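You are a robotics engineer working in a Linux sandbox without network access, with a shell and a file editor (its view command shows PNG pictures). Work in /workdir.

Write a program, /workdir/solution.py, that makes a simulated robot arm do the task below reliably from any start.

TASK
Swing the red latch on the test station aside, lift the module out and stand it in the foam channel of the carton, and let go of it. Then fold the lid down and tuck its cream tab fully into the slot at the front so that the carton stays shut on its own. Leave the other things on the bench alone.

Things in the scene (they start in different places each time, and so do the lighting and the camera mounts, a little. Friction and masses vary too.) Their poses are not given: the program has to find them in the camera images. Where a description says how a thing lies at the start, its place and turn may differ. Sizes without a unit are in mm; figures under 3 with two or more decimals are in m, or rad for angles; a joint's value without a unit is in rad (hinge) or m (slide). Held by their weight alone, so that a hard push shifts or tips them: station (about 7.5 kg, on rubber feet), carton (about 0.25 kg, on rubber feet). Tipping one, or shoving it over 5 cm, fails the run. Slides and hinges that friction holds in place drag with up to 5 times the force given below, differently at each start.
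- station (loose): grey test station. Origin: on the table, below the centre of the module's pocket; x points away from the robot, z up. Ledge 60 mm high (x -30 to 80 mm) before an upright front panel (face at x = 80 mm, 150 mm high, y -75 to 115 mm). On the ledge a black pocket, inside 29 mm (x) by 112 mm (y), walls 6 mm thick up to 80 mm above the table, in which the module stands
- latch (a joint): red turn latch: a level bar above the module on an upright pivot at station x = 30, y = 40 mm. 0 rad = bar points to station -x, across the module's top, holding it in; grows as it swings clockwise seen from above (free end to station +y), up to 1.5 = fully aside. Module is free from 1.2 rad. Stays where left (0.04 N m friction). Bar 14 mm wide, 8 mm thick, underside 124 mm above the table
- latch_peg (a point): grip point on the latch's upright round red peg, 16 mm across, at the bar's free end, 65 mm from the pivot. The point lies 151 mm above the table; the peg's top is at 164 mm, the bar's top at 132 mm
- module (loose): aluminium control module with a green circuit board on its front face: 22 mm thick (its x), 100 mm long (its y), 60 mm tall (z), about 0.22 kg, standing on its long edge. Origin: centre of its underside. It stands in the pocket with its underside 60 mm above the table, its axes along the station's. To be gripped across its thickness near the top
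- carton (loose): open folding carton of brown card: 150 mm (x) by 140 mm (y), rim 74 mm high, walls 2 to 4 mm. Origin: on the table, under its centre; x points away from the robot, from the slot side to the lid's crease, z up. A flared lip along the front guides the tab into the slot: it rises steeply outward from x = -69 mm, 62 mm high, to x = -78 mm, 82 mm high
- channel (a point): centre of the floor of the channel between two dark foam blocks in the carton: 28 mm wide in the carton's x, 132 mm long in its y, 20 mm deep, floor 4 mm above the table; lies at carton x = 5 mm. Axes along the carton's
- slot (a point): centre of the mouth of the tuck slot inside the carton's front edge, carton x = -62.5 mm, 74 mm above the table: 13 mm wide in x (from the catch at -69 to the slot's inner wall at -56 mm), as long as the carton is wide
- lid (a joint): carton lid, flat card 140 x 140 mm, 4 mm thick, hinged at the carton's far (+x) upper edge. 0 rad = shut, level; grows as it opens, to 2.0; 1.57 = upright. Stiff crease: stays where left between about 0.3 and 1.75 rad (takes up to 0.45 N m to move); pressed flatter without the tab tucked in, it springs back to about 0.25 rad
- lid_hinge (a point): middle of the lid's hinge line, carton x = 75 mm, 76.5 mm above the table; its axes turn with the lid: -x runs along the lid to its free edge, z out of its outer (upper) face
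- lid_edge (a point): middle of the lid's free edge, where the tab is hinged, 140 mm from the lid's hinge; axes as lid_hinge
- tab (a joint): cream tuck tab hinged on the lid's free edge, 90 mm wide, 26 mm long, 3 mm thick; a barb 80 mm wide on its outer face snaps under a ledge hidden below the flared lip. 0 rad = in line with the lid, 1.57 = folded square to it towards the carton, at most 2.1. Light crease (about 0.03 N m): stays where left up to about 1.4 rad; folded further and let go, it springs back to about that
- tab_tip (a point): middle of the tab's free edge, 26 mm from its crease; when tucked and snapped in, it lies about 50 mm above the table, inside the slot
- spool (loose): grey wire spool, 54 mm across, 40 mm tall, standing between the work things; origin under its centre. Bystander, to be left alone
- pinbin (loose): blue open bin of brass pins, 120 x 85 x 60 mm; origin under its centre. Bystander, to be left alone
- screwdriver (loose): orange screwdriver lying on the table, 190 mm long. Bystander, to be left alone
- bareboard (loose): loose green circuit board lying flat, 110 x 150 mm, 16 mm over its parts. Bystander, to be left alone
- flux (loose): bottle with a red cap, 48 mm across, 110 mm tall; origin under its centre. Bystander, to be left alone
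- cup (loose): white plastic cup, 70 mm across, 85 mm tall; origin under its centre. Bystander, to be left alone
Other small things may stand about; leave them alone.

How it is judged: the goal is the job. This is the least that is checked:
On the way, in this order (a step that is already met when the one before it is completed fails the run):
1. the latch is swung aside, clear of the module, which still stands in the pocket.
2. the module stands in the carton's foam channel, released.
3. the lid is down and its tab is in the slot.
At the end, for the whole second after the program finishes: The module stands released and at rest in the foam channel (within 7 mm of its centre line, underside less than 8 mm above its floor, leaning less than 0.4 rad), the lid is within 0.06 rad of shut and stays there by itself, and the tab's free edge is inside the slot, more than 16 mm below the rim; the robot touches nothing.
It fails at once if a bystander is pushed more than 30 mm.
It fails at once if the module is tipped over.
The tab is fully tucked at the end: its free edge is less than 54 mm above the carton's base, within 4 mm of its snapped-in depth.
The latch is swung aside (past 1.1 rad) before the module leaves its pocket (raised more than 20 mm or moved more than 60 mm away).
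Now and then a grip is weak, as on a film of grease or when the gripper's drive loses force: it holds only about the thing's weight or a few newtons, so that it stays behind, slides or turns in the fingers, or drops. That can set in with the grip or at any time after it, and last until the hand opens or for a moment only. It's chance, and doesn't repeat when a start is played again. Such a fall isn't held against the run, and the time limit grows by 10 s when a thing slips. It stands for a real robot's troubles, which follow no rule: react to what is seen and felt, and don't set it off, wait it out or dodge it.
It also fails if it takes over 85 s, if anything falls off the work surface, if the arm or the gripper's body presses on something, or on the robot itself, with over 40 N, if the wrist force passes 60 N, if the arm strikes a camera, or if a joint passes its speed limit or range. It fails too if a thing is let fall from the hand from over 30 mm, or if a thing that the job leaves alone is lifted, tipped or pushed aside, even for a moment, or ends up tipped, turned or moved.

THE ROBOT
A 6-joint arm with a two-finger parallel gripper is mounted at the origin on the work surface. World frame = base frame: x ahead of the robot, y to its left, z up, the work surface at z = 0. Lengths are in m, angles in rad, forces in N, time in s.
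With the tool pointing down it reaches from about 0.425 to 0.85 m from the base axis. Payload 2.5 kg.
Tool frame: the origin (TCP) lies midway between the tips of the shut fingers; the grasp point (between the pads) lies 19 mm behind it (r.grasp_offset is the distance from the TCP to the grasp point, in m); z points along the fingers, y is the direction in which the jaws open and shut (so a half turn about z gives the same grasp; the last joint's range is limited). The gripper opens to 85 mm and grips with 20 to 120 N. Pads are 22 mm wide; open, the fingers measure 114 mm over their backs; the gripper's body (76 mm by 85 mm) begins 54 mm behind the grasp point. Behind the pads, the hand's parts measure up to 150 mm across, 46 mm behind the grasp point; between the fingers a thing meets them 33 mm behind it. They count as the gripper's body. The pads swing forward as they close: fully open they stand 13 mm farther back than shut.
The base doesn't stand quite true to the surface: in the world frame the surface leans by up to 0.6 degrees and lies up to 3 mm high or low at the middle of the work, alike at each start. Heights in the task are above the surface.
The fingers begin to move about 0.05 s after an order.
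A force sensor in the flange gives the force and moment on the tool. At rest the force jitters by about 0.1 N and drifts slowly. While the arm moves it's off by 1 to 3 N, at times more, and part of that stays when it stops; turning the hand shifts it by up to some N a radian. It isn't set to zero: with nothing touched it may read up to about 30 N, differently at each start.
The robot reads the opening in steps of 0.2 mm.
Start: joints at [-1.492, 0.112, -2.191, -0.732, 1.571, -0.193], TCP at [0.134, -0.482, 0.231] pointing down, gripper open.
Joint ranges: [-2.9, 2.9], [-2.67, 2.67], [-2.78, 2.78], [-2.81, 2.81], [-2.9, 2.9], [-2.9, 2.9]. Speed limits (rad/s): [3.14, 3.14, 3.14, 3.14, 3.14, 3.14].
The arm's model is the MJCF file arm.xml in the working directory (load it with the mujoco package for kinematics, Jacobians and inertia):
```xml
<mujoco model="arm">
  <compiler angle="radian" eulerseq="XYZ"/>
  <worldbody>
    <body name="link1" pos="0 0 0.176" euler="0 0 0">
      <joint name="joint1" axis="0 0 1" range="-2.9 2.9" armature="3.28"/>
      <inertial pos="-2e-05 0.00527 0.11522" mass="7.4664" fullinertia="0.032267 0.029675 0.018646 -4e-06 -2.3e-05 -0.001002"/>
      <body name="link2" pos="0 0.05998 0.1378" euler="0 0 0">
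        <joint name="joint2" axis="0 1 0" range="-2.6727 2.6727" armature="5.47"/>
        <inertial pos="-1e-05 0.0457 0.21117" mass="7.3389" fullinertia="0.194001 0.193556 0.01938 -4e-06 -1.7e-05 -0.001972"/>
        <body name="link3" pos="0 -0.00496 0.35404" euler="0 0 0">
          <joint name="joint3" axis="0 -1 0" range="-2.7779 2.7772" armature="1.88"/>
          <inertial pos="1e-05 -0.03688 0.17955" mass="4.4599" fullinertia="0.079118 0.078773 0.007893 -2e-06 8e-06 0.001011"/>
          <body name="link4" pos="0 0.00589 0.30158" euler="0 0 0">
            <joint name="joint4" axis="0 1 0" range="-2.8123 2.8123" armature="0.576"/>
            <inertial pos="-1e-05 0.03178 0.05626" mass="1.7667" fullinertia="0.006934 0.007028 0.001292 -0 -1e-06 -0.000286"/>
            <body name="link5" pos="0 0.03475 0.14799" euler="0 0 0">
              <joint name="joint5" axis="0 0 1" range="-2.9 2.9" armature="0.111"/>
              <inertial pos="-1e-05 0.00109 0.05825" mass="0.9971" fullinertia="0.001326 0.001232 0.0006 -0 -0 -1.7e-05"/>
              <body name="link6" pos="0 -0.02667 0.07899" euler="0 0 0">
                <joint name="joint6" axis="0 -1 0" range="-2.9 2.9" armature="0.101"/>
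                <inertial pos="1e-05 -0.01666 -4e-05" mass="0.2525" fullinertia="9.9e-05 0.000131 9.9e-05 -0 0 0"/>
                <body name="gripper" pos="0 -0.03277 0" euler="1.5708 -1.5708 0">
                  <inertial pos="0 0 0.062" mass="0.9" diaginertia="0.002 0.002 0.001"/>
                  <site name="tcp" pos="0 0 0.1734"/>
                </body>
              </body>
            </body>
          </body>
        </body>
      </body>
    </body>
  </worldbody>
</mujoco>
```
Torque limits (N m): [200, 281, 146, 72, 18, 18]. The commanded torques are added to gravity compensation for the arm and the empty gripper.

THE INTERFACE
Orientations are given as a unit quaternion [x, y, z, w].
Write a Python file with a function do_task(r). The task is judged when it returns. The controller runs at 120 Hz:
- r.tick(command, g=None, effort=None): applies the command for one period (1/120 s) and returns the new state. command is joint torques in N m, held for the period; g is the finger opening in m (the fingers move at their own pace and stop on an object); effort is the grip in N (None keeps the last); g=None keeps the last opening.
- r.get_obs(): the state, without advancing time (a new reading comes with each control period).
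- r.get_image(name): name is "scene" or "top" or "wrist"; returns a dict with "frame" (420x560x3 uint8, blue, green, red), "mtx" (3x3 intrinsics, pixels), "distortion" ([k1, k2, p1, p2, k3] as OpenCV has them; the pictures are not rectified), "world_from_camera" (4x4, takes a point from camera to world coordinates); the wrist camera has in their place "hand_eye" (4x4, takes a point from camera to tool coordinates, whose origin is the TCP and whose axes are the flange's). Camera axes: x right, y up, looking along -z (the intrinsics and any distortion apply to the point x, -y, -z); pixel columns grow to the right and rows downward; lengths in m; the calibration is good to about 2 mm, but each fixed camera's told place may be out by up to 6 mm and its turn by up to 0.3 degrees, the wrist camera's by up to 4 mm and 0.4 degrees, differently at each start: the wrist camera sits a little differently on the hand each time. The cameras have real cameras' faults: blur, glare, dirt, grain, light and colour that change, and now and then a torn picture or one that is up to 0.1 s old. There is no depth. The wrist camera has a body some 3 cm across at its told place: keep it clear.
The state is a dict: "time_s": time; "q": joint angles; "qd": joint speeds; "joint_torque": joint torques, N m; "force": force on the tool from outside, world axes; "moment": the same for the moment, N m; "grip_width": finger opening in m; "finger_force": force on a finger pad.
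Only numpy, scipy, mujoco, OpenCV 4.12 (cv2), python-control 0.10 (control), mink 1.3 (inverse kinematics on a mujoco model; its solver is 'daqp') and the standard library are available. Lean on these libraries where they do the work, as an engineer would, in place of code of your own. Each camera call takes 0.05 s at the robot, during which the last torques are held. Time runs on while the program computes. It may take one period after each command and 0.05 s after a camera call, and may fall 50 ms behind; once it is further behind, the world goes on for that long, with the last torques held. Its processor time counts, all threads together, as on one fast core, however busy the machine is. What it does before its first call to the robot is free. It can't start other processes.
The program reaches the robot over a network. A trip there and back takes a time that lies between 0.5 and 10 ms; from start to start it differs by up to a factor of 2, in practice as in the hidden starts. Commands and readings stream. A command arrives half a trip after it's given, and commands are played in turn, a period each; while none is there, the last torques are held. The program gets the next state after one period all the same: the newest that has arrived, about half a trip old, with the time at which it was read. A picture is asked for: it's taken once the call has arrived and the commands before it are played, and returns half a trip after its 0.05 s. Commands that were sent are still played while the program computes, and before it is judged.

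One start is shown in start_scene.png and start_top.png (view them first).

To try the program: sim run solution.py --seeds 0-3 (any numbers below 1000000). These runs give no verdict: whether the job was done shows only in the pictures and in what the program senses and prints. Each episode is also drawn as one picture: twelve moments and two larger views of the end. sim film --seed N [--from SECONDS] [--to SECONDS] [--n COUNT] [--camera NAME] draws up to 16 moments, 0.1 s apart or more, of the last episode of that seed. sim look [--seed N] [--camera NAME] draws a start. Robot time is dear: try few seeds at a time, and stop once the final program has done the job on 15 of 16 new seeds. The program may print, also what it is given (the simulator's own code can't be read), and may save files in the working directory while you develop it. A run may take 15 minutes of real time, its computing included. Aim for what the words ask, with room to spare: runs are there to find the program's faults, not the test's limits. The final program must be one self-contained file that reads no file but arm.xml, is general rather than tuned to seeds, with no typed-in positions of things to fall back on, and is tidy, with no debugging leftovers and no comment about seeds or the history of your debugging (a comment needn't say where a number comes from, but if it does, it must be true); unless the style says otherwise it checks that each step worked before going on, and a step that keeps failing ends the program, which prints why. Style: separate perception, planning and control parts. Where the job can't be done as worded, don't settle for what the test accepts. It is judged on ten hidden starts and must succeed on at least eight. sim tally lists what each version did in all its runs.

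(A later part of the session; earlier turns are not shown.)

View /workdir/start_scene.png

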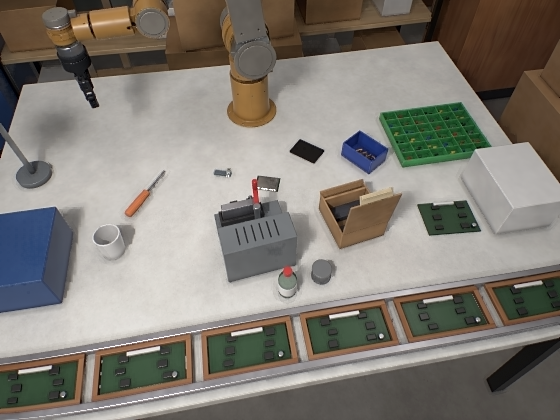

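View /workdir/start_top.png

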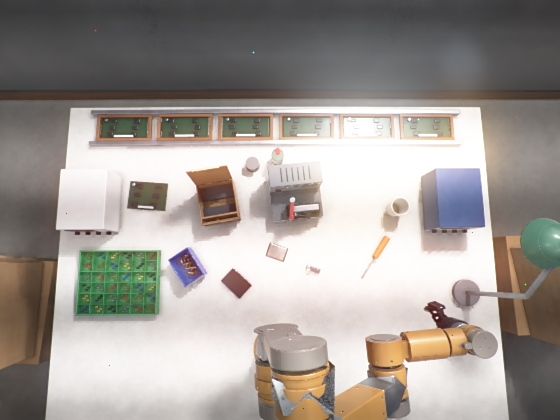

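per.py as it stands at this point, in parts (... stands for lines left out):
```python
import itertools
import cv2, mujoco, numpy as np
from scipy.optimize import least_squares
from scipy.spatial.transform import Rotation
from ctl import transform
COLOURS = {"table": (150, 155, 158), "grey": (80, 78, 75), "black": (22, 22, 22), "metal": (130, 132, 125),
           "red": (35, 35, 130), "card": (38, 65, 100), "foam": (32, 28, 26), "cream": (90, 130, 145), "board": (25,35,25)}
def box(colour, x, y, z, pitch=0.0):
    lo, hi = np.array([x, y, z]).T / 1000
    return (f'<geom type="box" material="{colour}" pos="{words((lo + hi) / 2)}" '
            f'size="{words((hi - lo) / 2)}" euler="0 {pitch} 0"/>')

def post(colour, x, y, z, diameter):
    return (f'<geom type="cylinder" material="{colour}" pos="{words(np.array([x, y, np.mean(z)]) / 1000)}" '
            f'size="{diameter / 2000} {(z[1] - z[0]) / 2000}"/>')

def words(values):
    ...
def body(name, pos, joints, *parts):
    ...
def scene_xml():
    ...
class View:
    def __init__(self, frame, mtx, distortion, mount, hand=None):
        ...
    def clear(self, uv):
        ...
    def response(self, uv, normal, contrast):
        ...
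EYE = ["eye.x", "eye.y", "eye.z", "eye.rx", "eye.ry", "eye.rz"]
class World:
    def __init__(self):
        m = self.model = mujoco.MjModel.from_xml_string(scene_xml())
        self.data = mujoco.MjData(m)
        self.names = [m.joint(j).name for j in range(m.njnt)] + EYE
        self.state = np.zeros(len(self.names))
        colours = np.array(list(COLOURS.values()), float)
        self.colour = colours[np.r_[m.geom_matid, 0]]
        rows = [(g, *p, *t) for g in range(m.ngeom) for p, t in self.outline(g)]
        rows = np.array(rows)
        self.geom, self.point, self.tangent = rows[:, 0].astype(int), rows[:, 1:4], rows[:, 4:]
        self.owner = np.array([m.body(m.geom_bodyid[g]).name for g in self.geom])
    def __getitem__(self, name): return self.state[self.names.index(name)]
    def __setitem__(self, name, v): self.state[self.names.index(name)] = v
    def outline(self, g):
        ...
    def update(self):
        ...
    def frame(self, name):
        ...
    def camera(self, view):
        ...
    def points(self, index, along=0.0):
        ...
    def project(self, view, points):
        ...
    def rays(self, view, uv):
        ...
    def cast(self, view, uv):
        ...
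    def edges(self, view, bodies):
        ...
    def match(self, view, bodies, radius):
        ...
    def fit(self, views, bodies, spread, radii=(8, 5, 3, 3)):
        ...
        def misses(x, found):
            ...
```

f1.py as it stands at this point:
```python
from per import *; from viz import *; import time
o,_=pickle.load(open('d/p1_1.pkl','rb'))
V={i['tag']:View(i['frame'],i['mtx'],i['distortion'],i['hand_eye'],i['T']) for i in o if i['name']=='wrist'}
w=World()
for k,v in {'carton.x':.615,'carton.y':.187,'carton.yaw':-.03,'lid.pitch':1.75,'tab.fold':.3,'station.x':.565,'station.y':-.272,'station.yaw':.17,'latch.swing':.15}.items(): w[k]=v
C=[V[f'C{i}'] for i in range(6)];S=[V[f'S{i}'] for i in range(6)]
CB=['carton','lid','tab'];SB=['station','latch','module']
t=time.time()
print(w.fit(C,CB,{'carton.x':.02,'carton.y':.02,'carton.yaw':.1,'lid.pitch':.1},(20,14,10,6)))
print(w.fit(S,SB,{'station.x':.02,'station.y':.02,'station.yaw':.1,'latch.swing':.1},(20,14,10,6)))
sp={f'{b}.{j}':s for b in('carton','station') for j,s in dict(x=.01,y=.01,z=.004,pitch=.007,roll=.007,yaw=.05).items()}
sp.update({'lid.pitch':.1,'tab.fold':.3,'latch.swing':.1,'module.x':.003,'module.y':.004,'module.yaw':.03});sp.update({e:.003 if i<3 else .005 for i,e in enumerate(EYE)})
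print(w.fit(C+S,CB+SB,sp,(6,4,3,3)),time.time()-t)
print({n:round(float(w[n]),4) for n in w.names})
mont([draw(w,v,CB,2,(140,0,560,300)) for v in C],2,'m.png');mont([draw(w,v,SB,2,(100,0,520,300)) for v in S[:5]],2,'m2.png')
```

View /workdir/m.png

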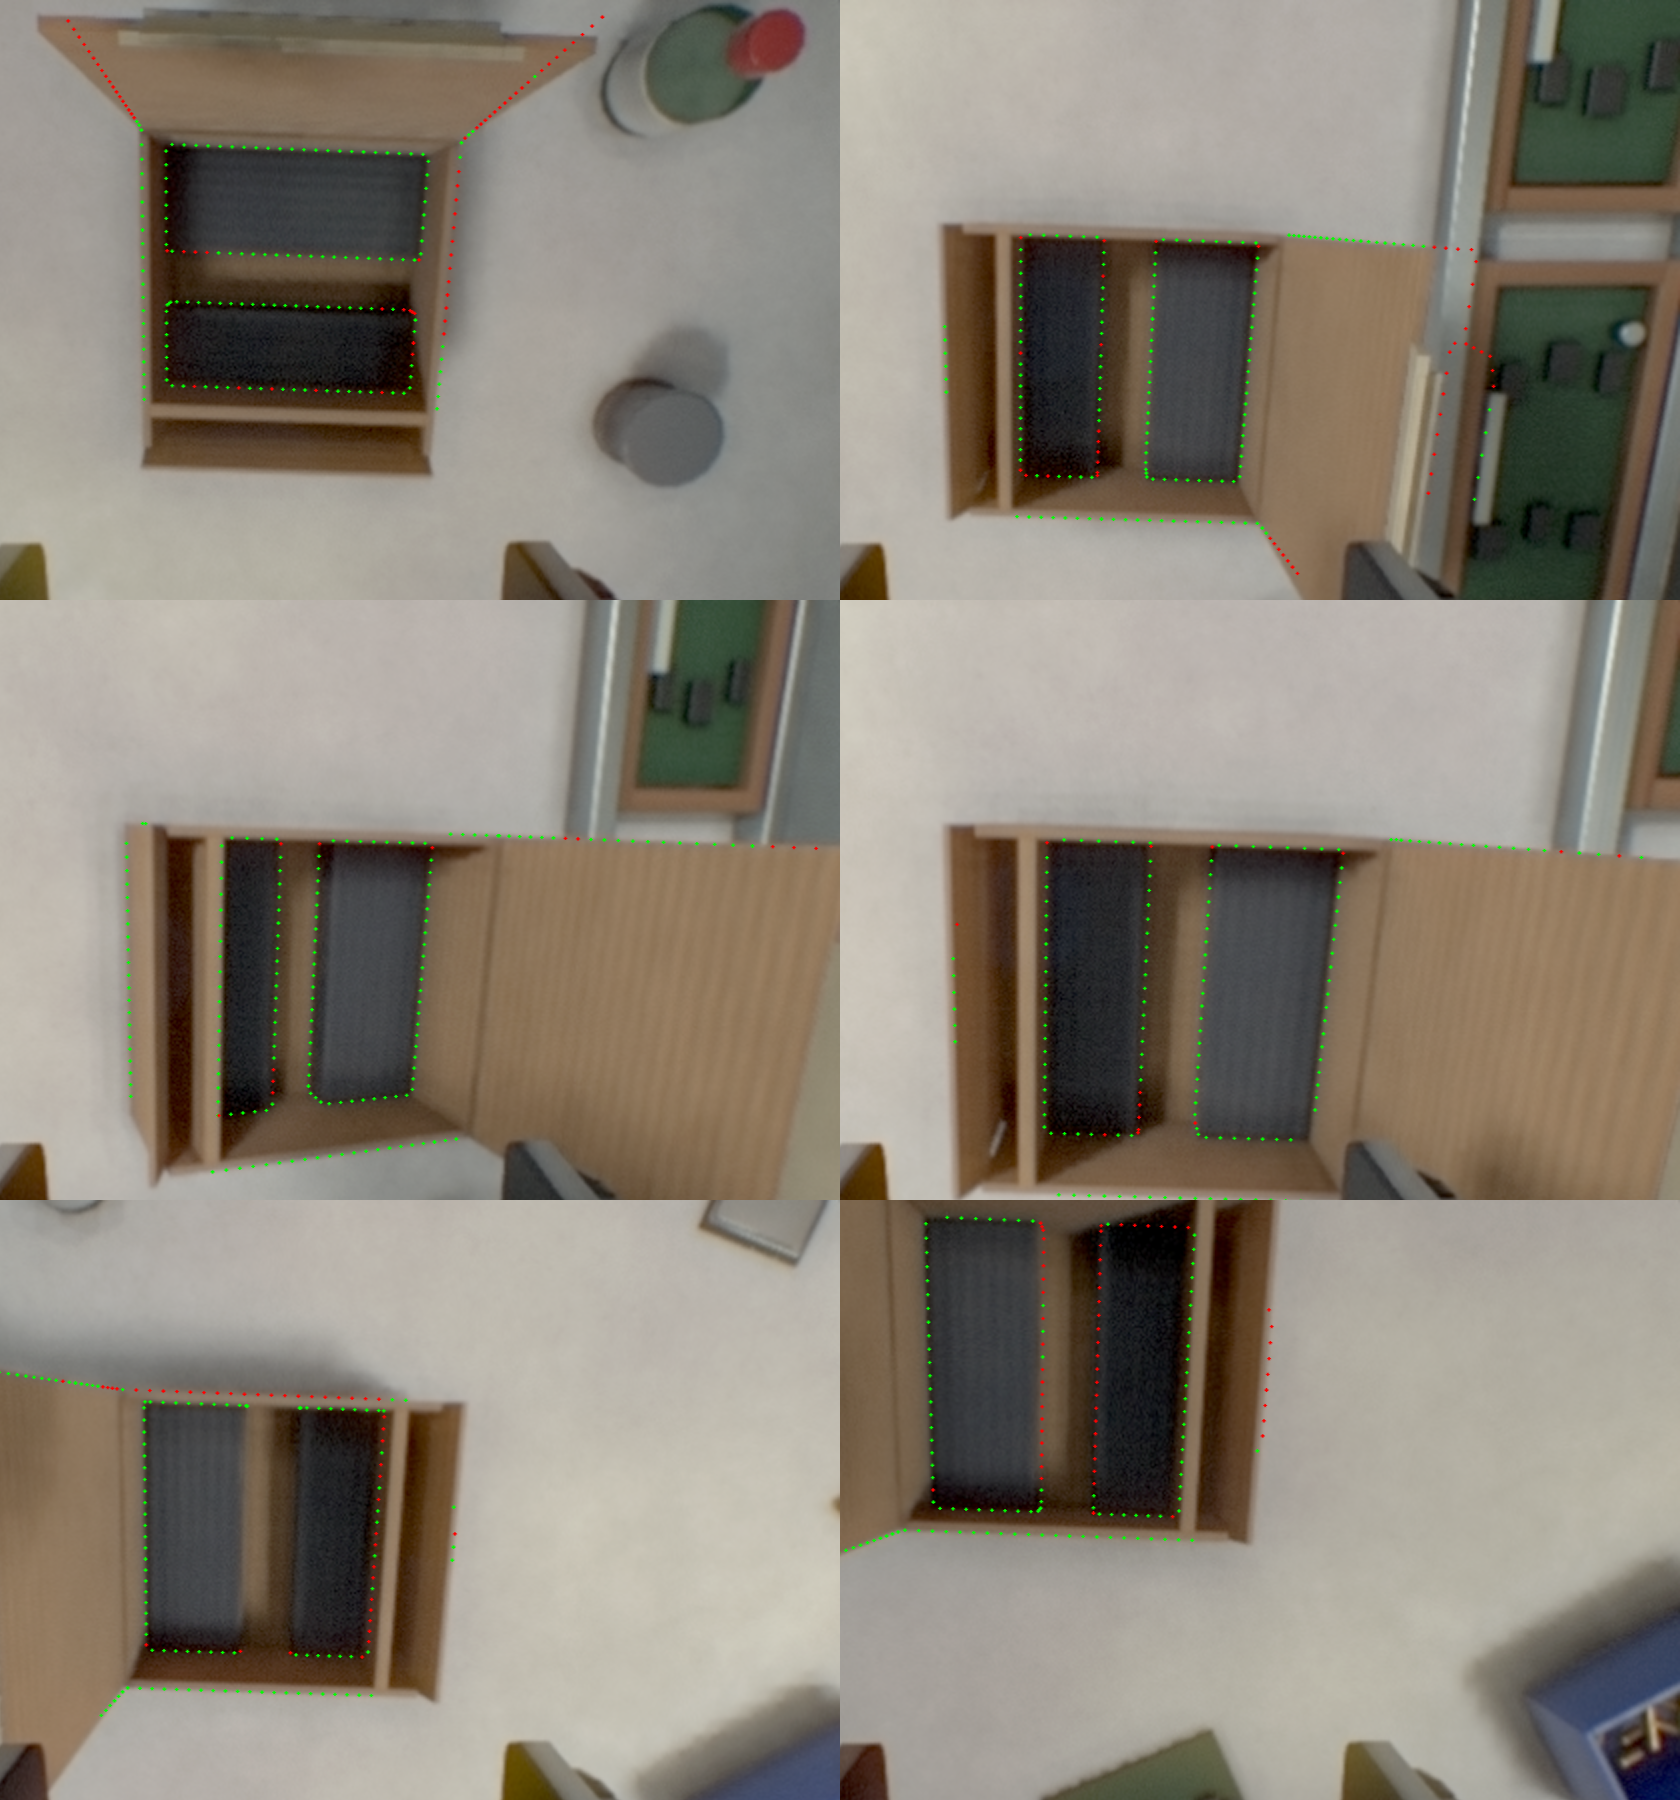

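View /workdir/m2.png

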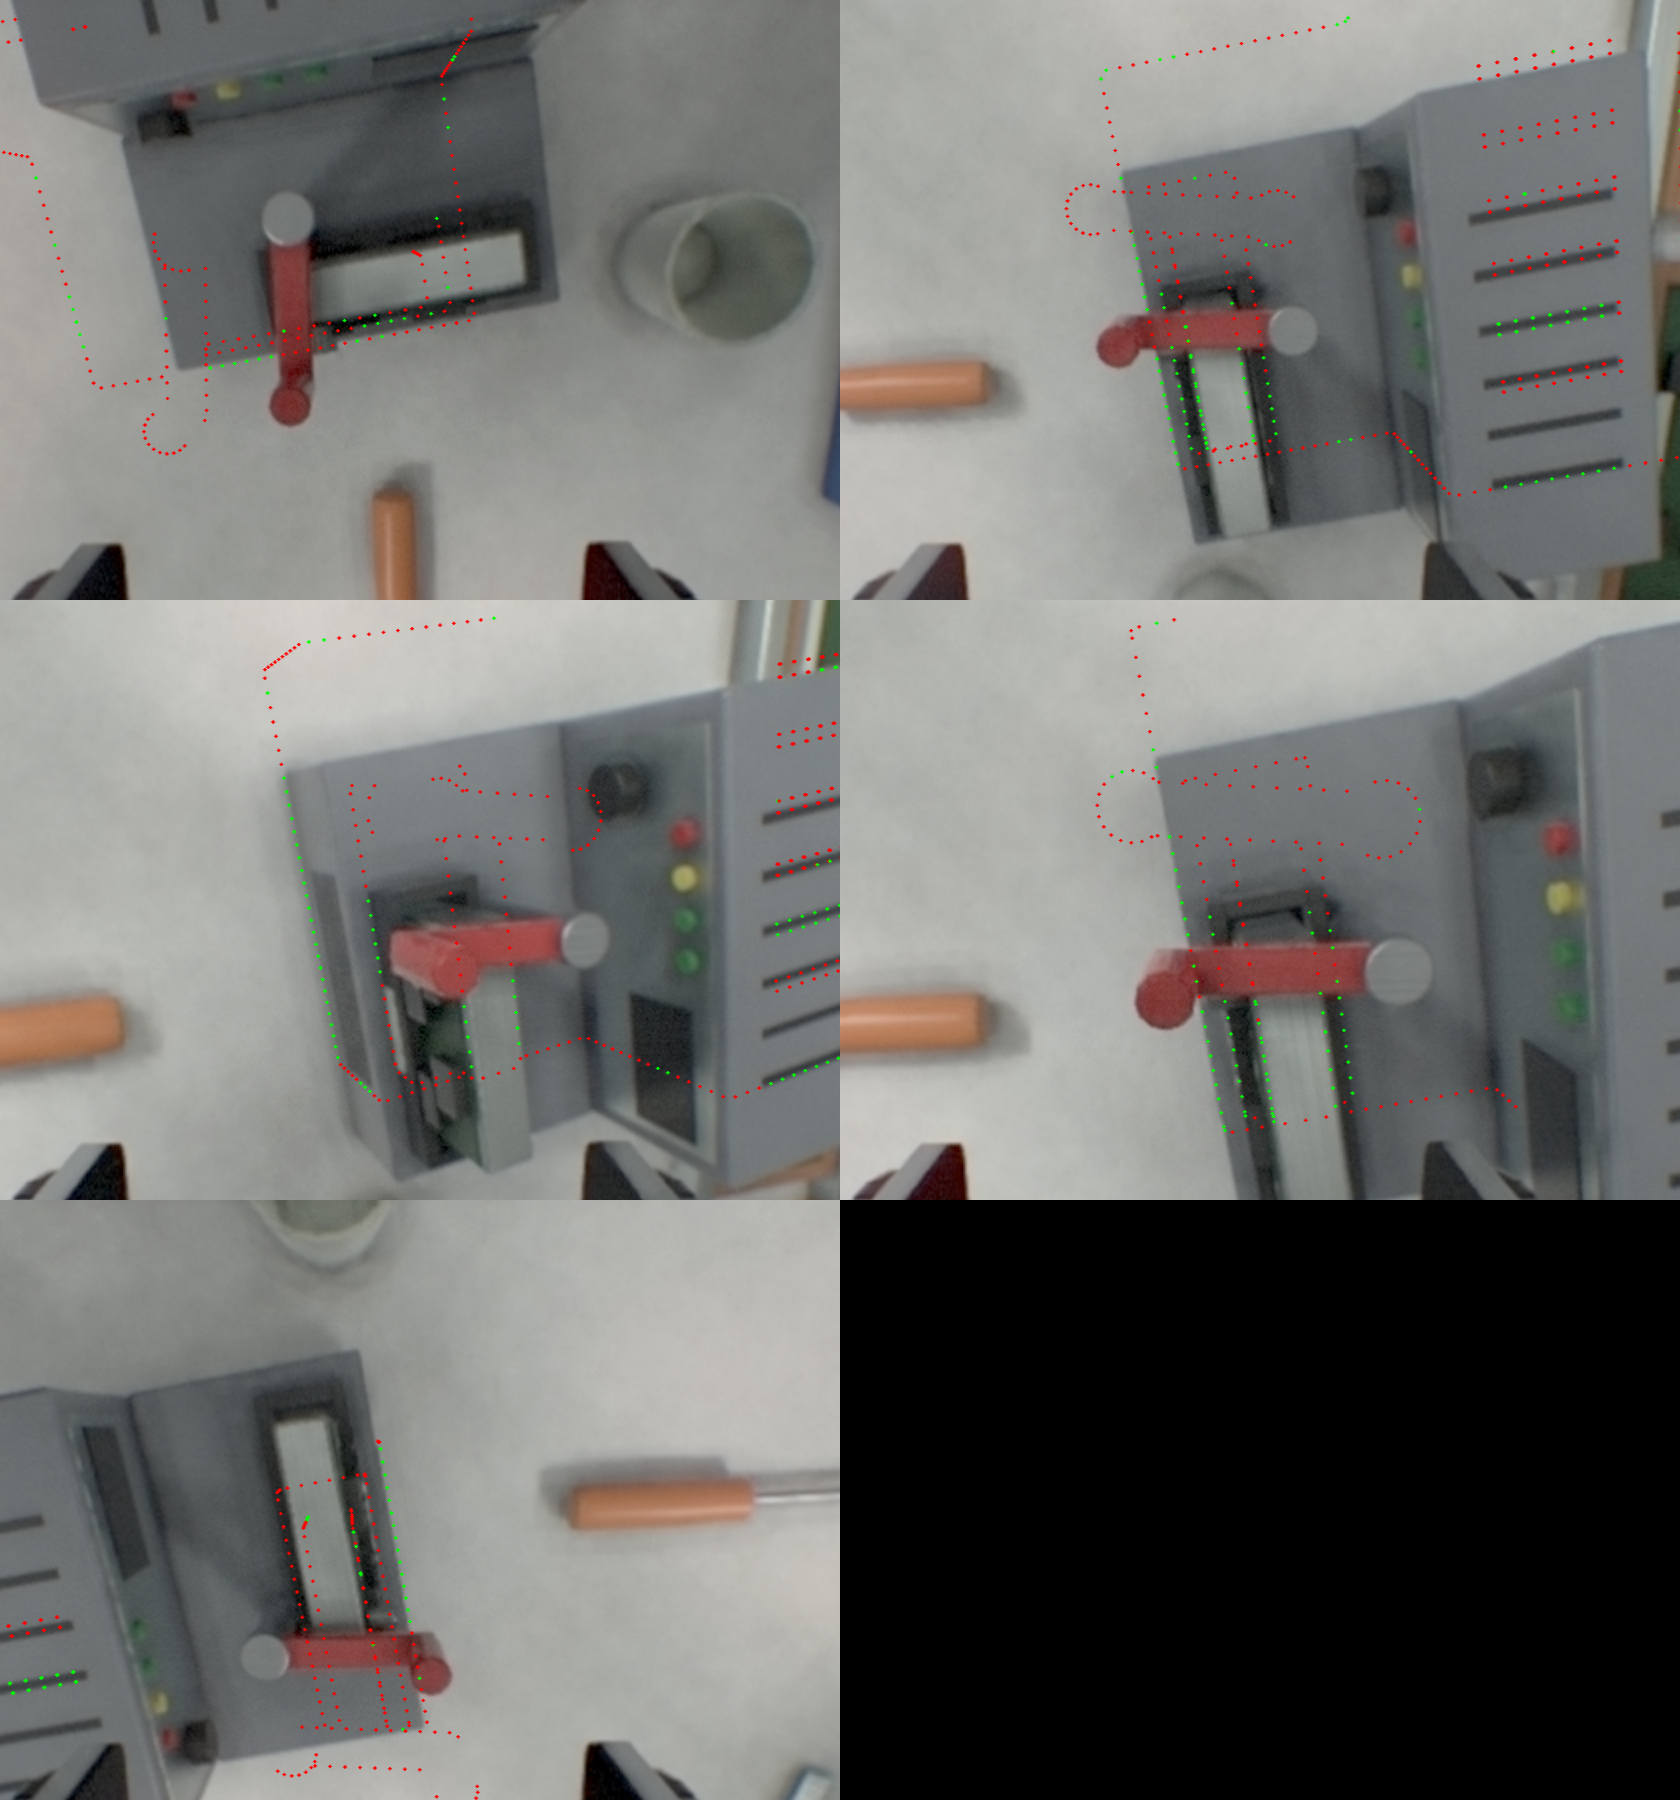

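```bash
cd /workdir; cat >> f1.py <<'E'
v=C[1]; uv=np.random.rand(4000,2)*(300,250)+(150,50); w.update()
g,dd=w.cast(v,uv); o_,d=w.rays(v,uv); gg=np.zeros(1,np.int32); g2=[]
for x in d: mujoco.mj_ray(w.model,w.data,o_,x,None,1,-1,gg); g2.append(gg[0])
print((g!=g2).sum())
E
python f1.py | tail -1; sed -i 's/return f.<body name="{name}" pos="{words(np.array(pos) \/ 1000)}">{xml}{"".join(parts)}<\/body>./return f"""<body name="{name}" pos="{words(np.array(pos) \/ 1000)}">{xml}{"".join(parts)}<\/body>"""/' per.py; sed -i 's/    lo, hi = np.array(\[x, y, z\]).T \/ 1000/&/' per.py
python - <<'E'
s=open('/workdir/per.py').read()
s=s.replace("""f'<geom type="box" material="{colour}" pos="{words((lo + hi) / 2)}" '
            f'size="{words((hi - lo) / 2)}" euler="0 {pitch} 0"/>')""","""f'<body pos="{words((lo + hi) / 2)}" euler="0 {pitch} 0">'
            f'<geom type="box" material="{colour}" size="{words((hi - lo) / 2)}"/></body>')""")
s=s.replace("""f'<geom type="cylinder" material="{colour}" pos="{words(np.array([x, y, np.mean(z)]) / 1000)}" '
            f'size="{diameter / 2000} {(z[1] - z[0]) / 2000}"/>')""","""f'<body pos="{words(np.array([x, y, np.mean(z)]) / 1000)}"><geom type="cylinder" '
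            f'material="{colour}" size="{diameter / 2000} {(z[1] - z[0]) / 2000}"/></body>')""")
s=s.replace("m.body(m.geom_bodyid[g]).name","m.body(m.body_parentid[m.geom_bodyid[g]]).name")
open('/workdir/per.py','w').write(s)
E
sed -i "s/'lid.pitch':1.75/'lid.pitch':1.6/;s/'station.y':-.272/'station.y':-.318/;s/'station.x':.565/'station.x':.577/" f1.py; python f1.py
```

```text
62
0.5658284023668639
0.3323216995447648
0.7106523040095751 0.6116068363189697
{'station.x': 0.5795, 'station.y': -0.3193, 'station.z': -0.0022, 'station.pitch': 0.0059, 'station.roll': 0.0008, 'station.yaw': 0.1764, 'latch.swing': 0.1565, 'module.x': -0.0024, 'module.y': 0.0022, 'module.z': 0.0, 'module.yaw': 0.0005, 'carton.x': 0.6141, 'carton.y': 0.1828, 'carton.z': -0.0002, 'carton.pitch': 0.0023, 'carton.roll': 0.001, 'carton.yaw': -0.0382, 'lid.pitch': 1.6185, 'tab.fold': 0.3715, 'eye.x': 0.0027, 'eye.y': 0.0003, 'eye.z': 0.001, 'eye.rx': 0.0015, 'eye.ry': -0.0004, 'eye.rz': -0.0037}
0
```

View /workdir/m.png

View /workdir/m2.png

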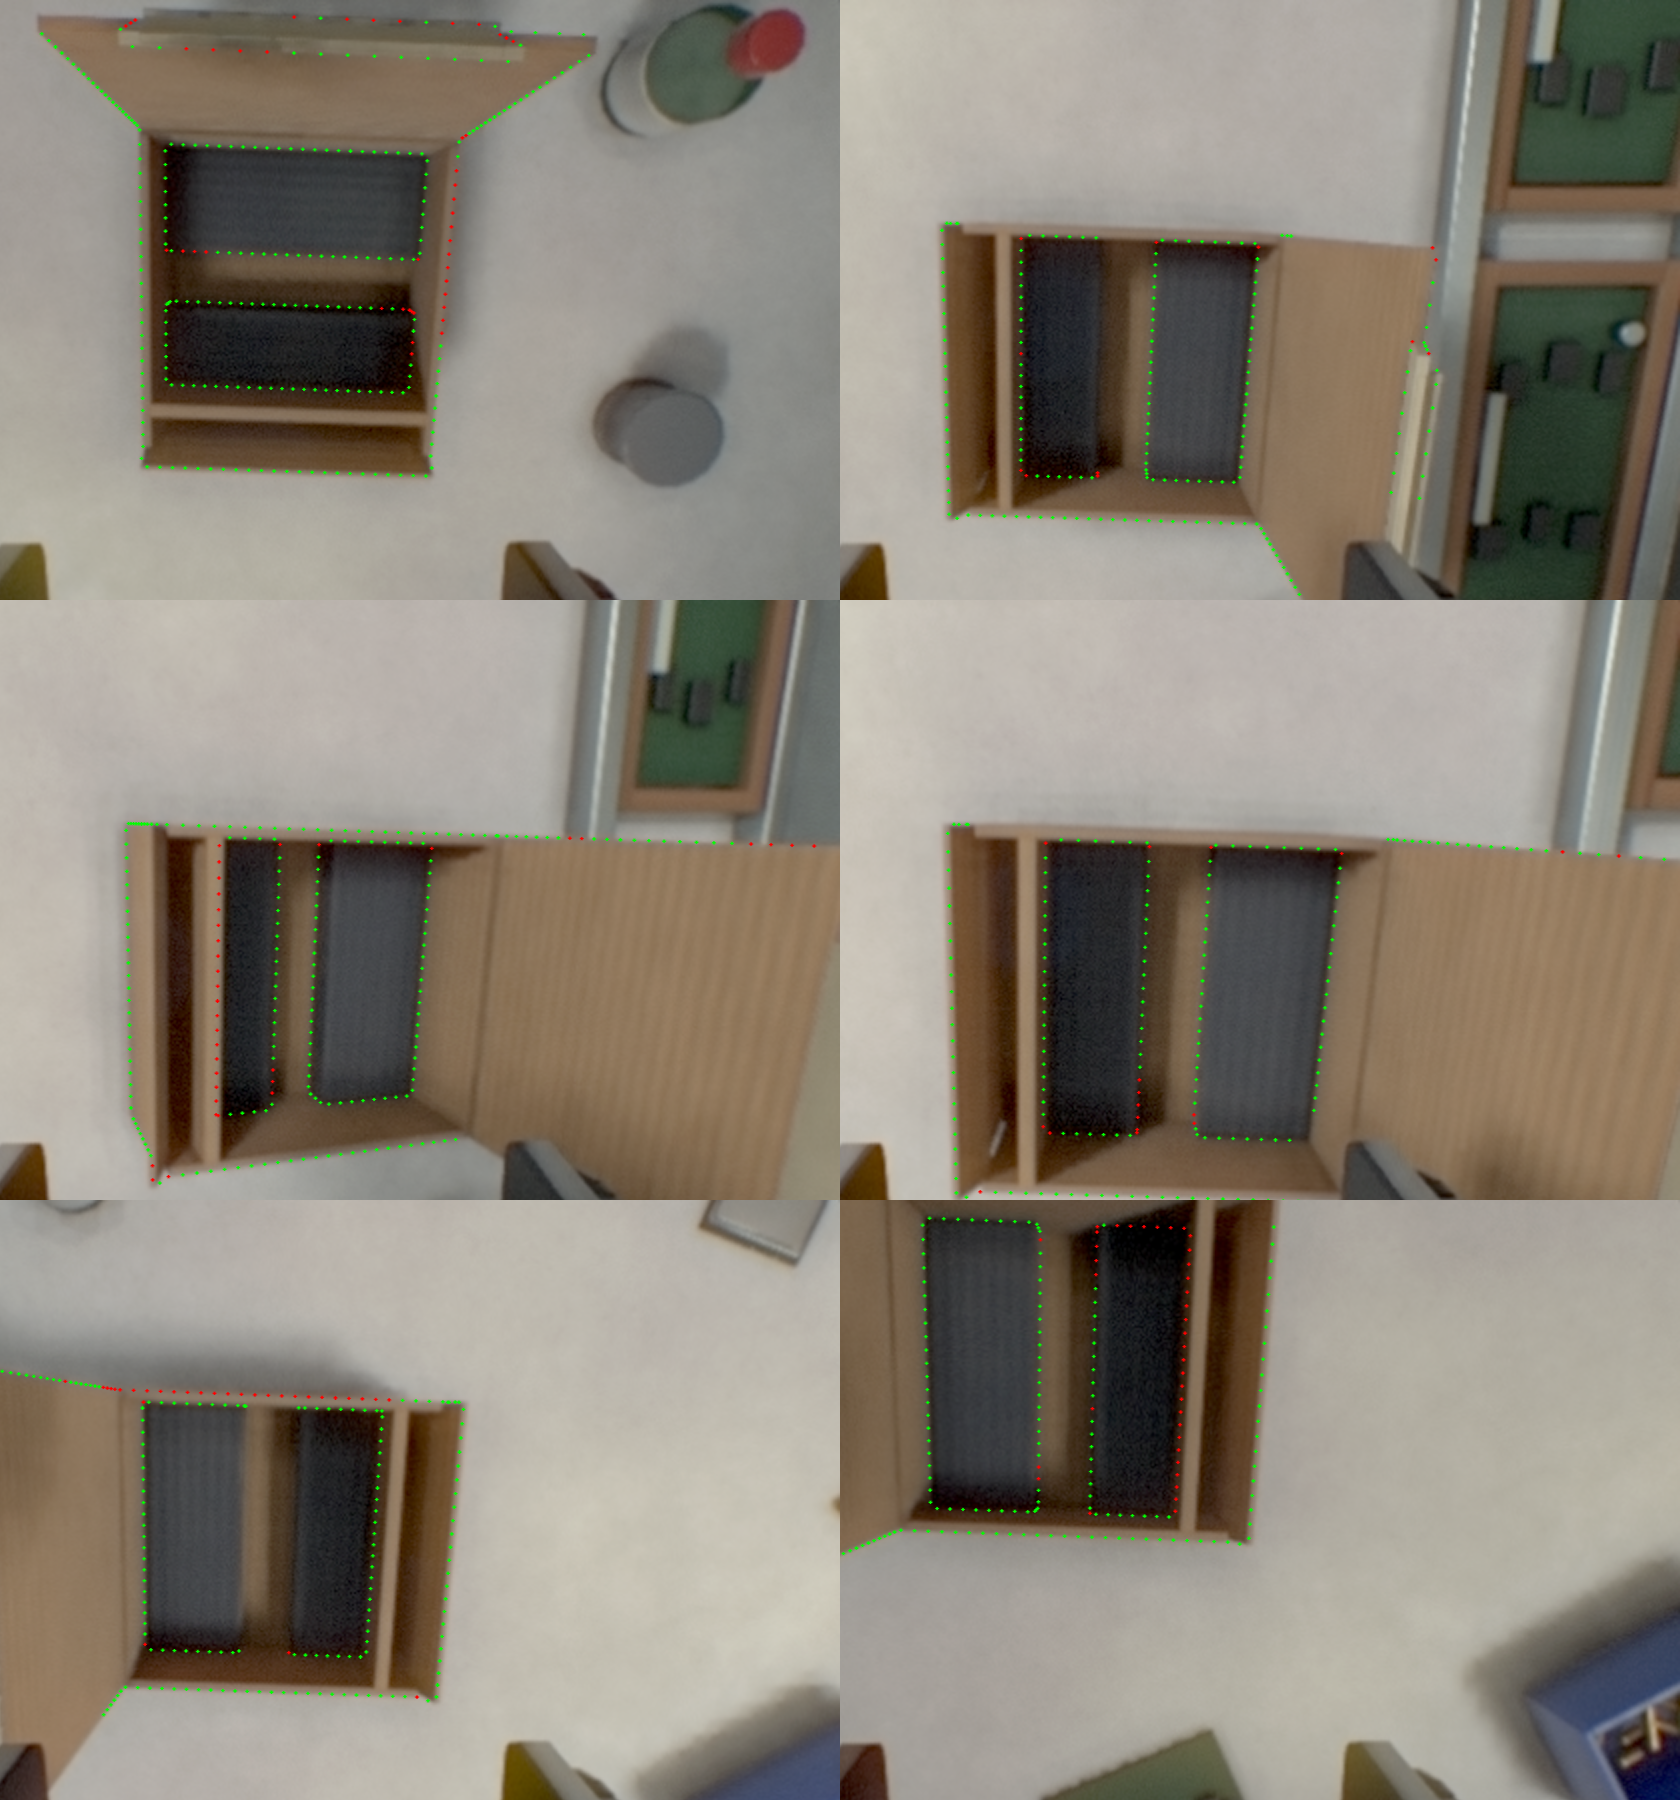

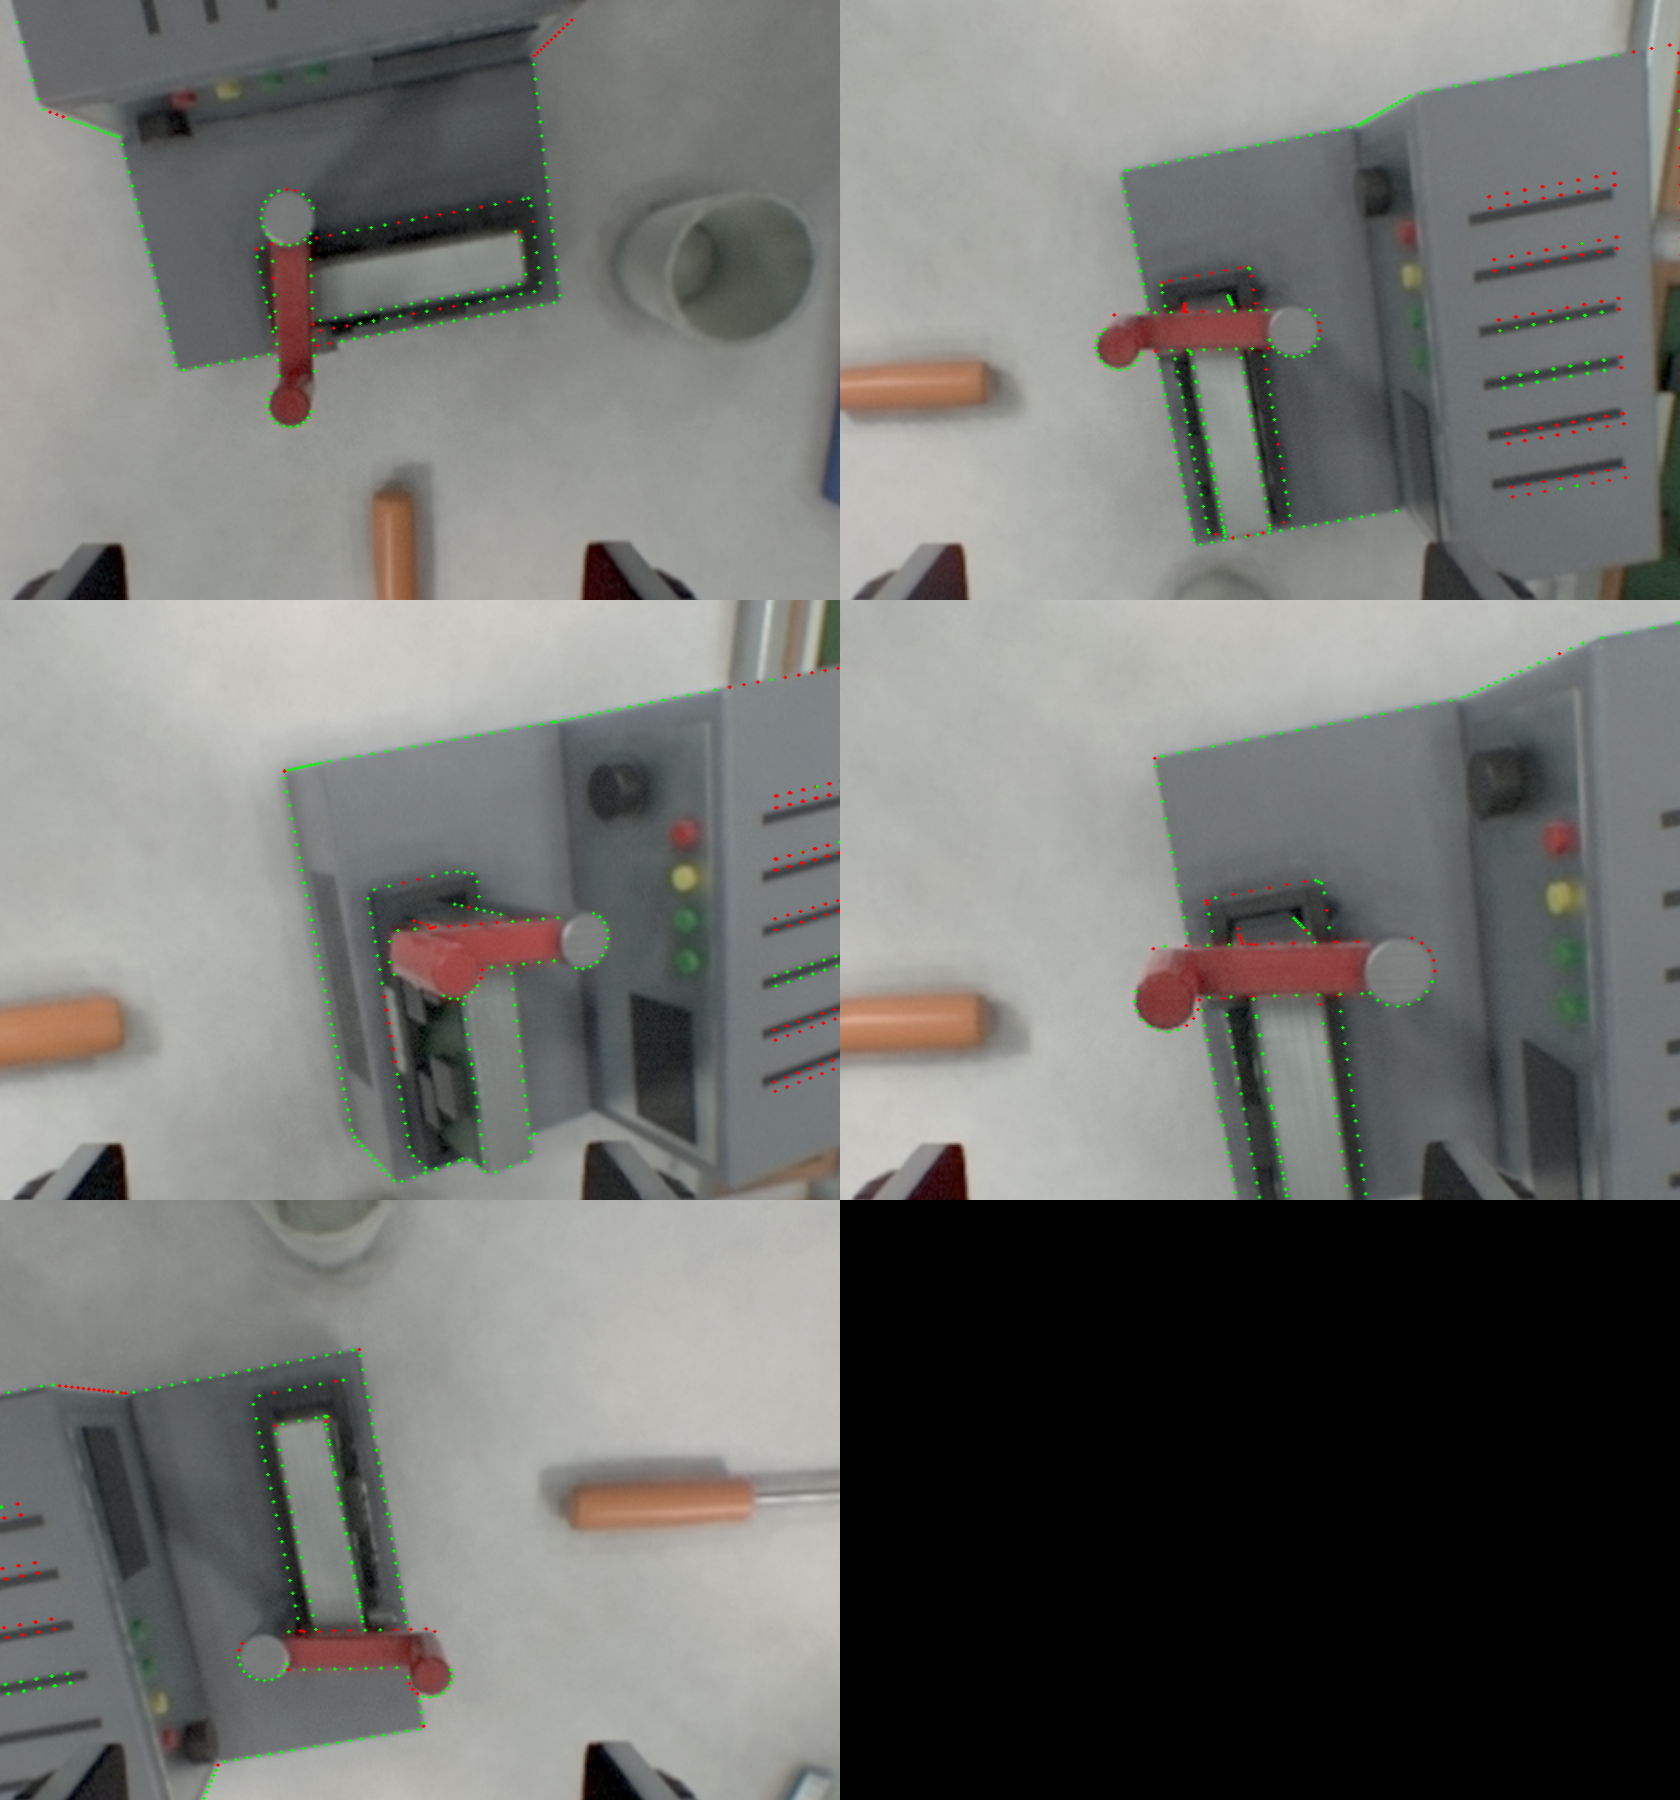

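```bash
cd /workdir; cat >> f1.py <<'E'
def rect(v,F,z,x0,y0,n=100,s=8):
    X,Y=np.meshgrid(x0+np.arange(n*s)/s,y0+np.arange(n*s)/s)
    P=np.stack([X,Y,X*0+z],-1)/1000@F[:3,:3].T+F[:3,3]
    im=(cv2.remap(v.image/255,w.project(v,P).astype(np.float32),None,cv2.INTER_CUBIC).clip(0,1)**.65*270).clip(0,255).astype(np.uint8)
    for k in range(0,n,10):
        cv2.line(im,(k*s,0),(k*s,n*s),(0,255,255));cv2.line(im,(0,k*s),(n*s,k*s),(0,255,255));cv2.putText(im,str(x0+k),(k*s+2,12),0,.45,(255,0,0));cv2.putText(im,str(y0+k),(2,k*s-2),0,.45,(255,0,0))
    return im
F=w.frame('station')
mont([rect(S[1],F,150,70,-50),rect(S[4],F,150,70,0),rect(S[3],F,120,-50,-60),rect(S[4],F,120,-50,-60)],2,'m.png')
E
python f1.py >/dev/null
```

View /workdir/m.png

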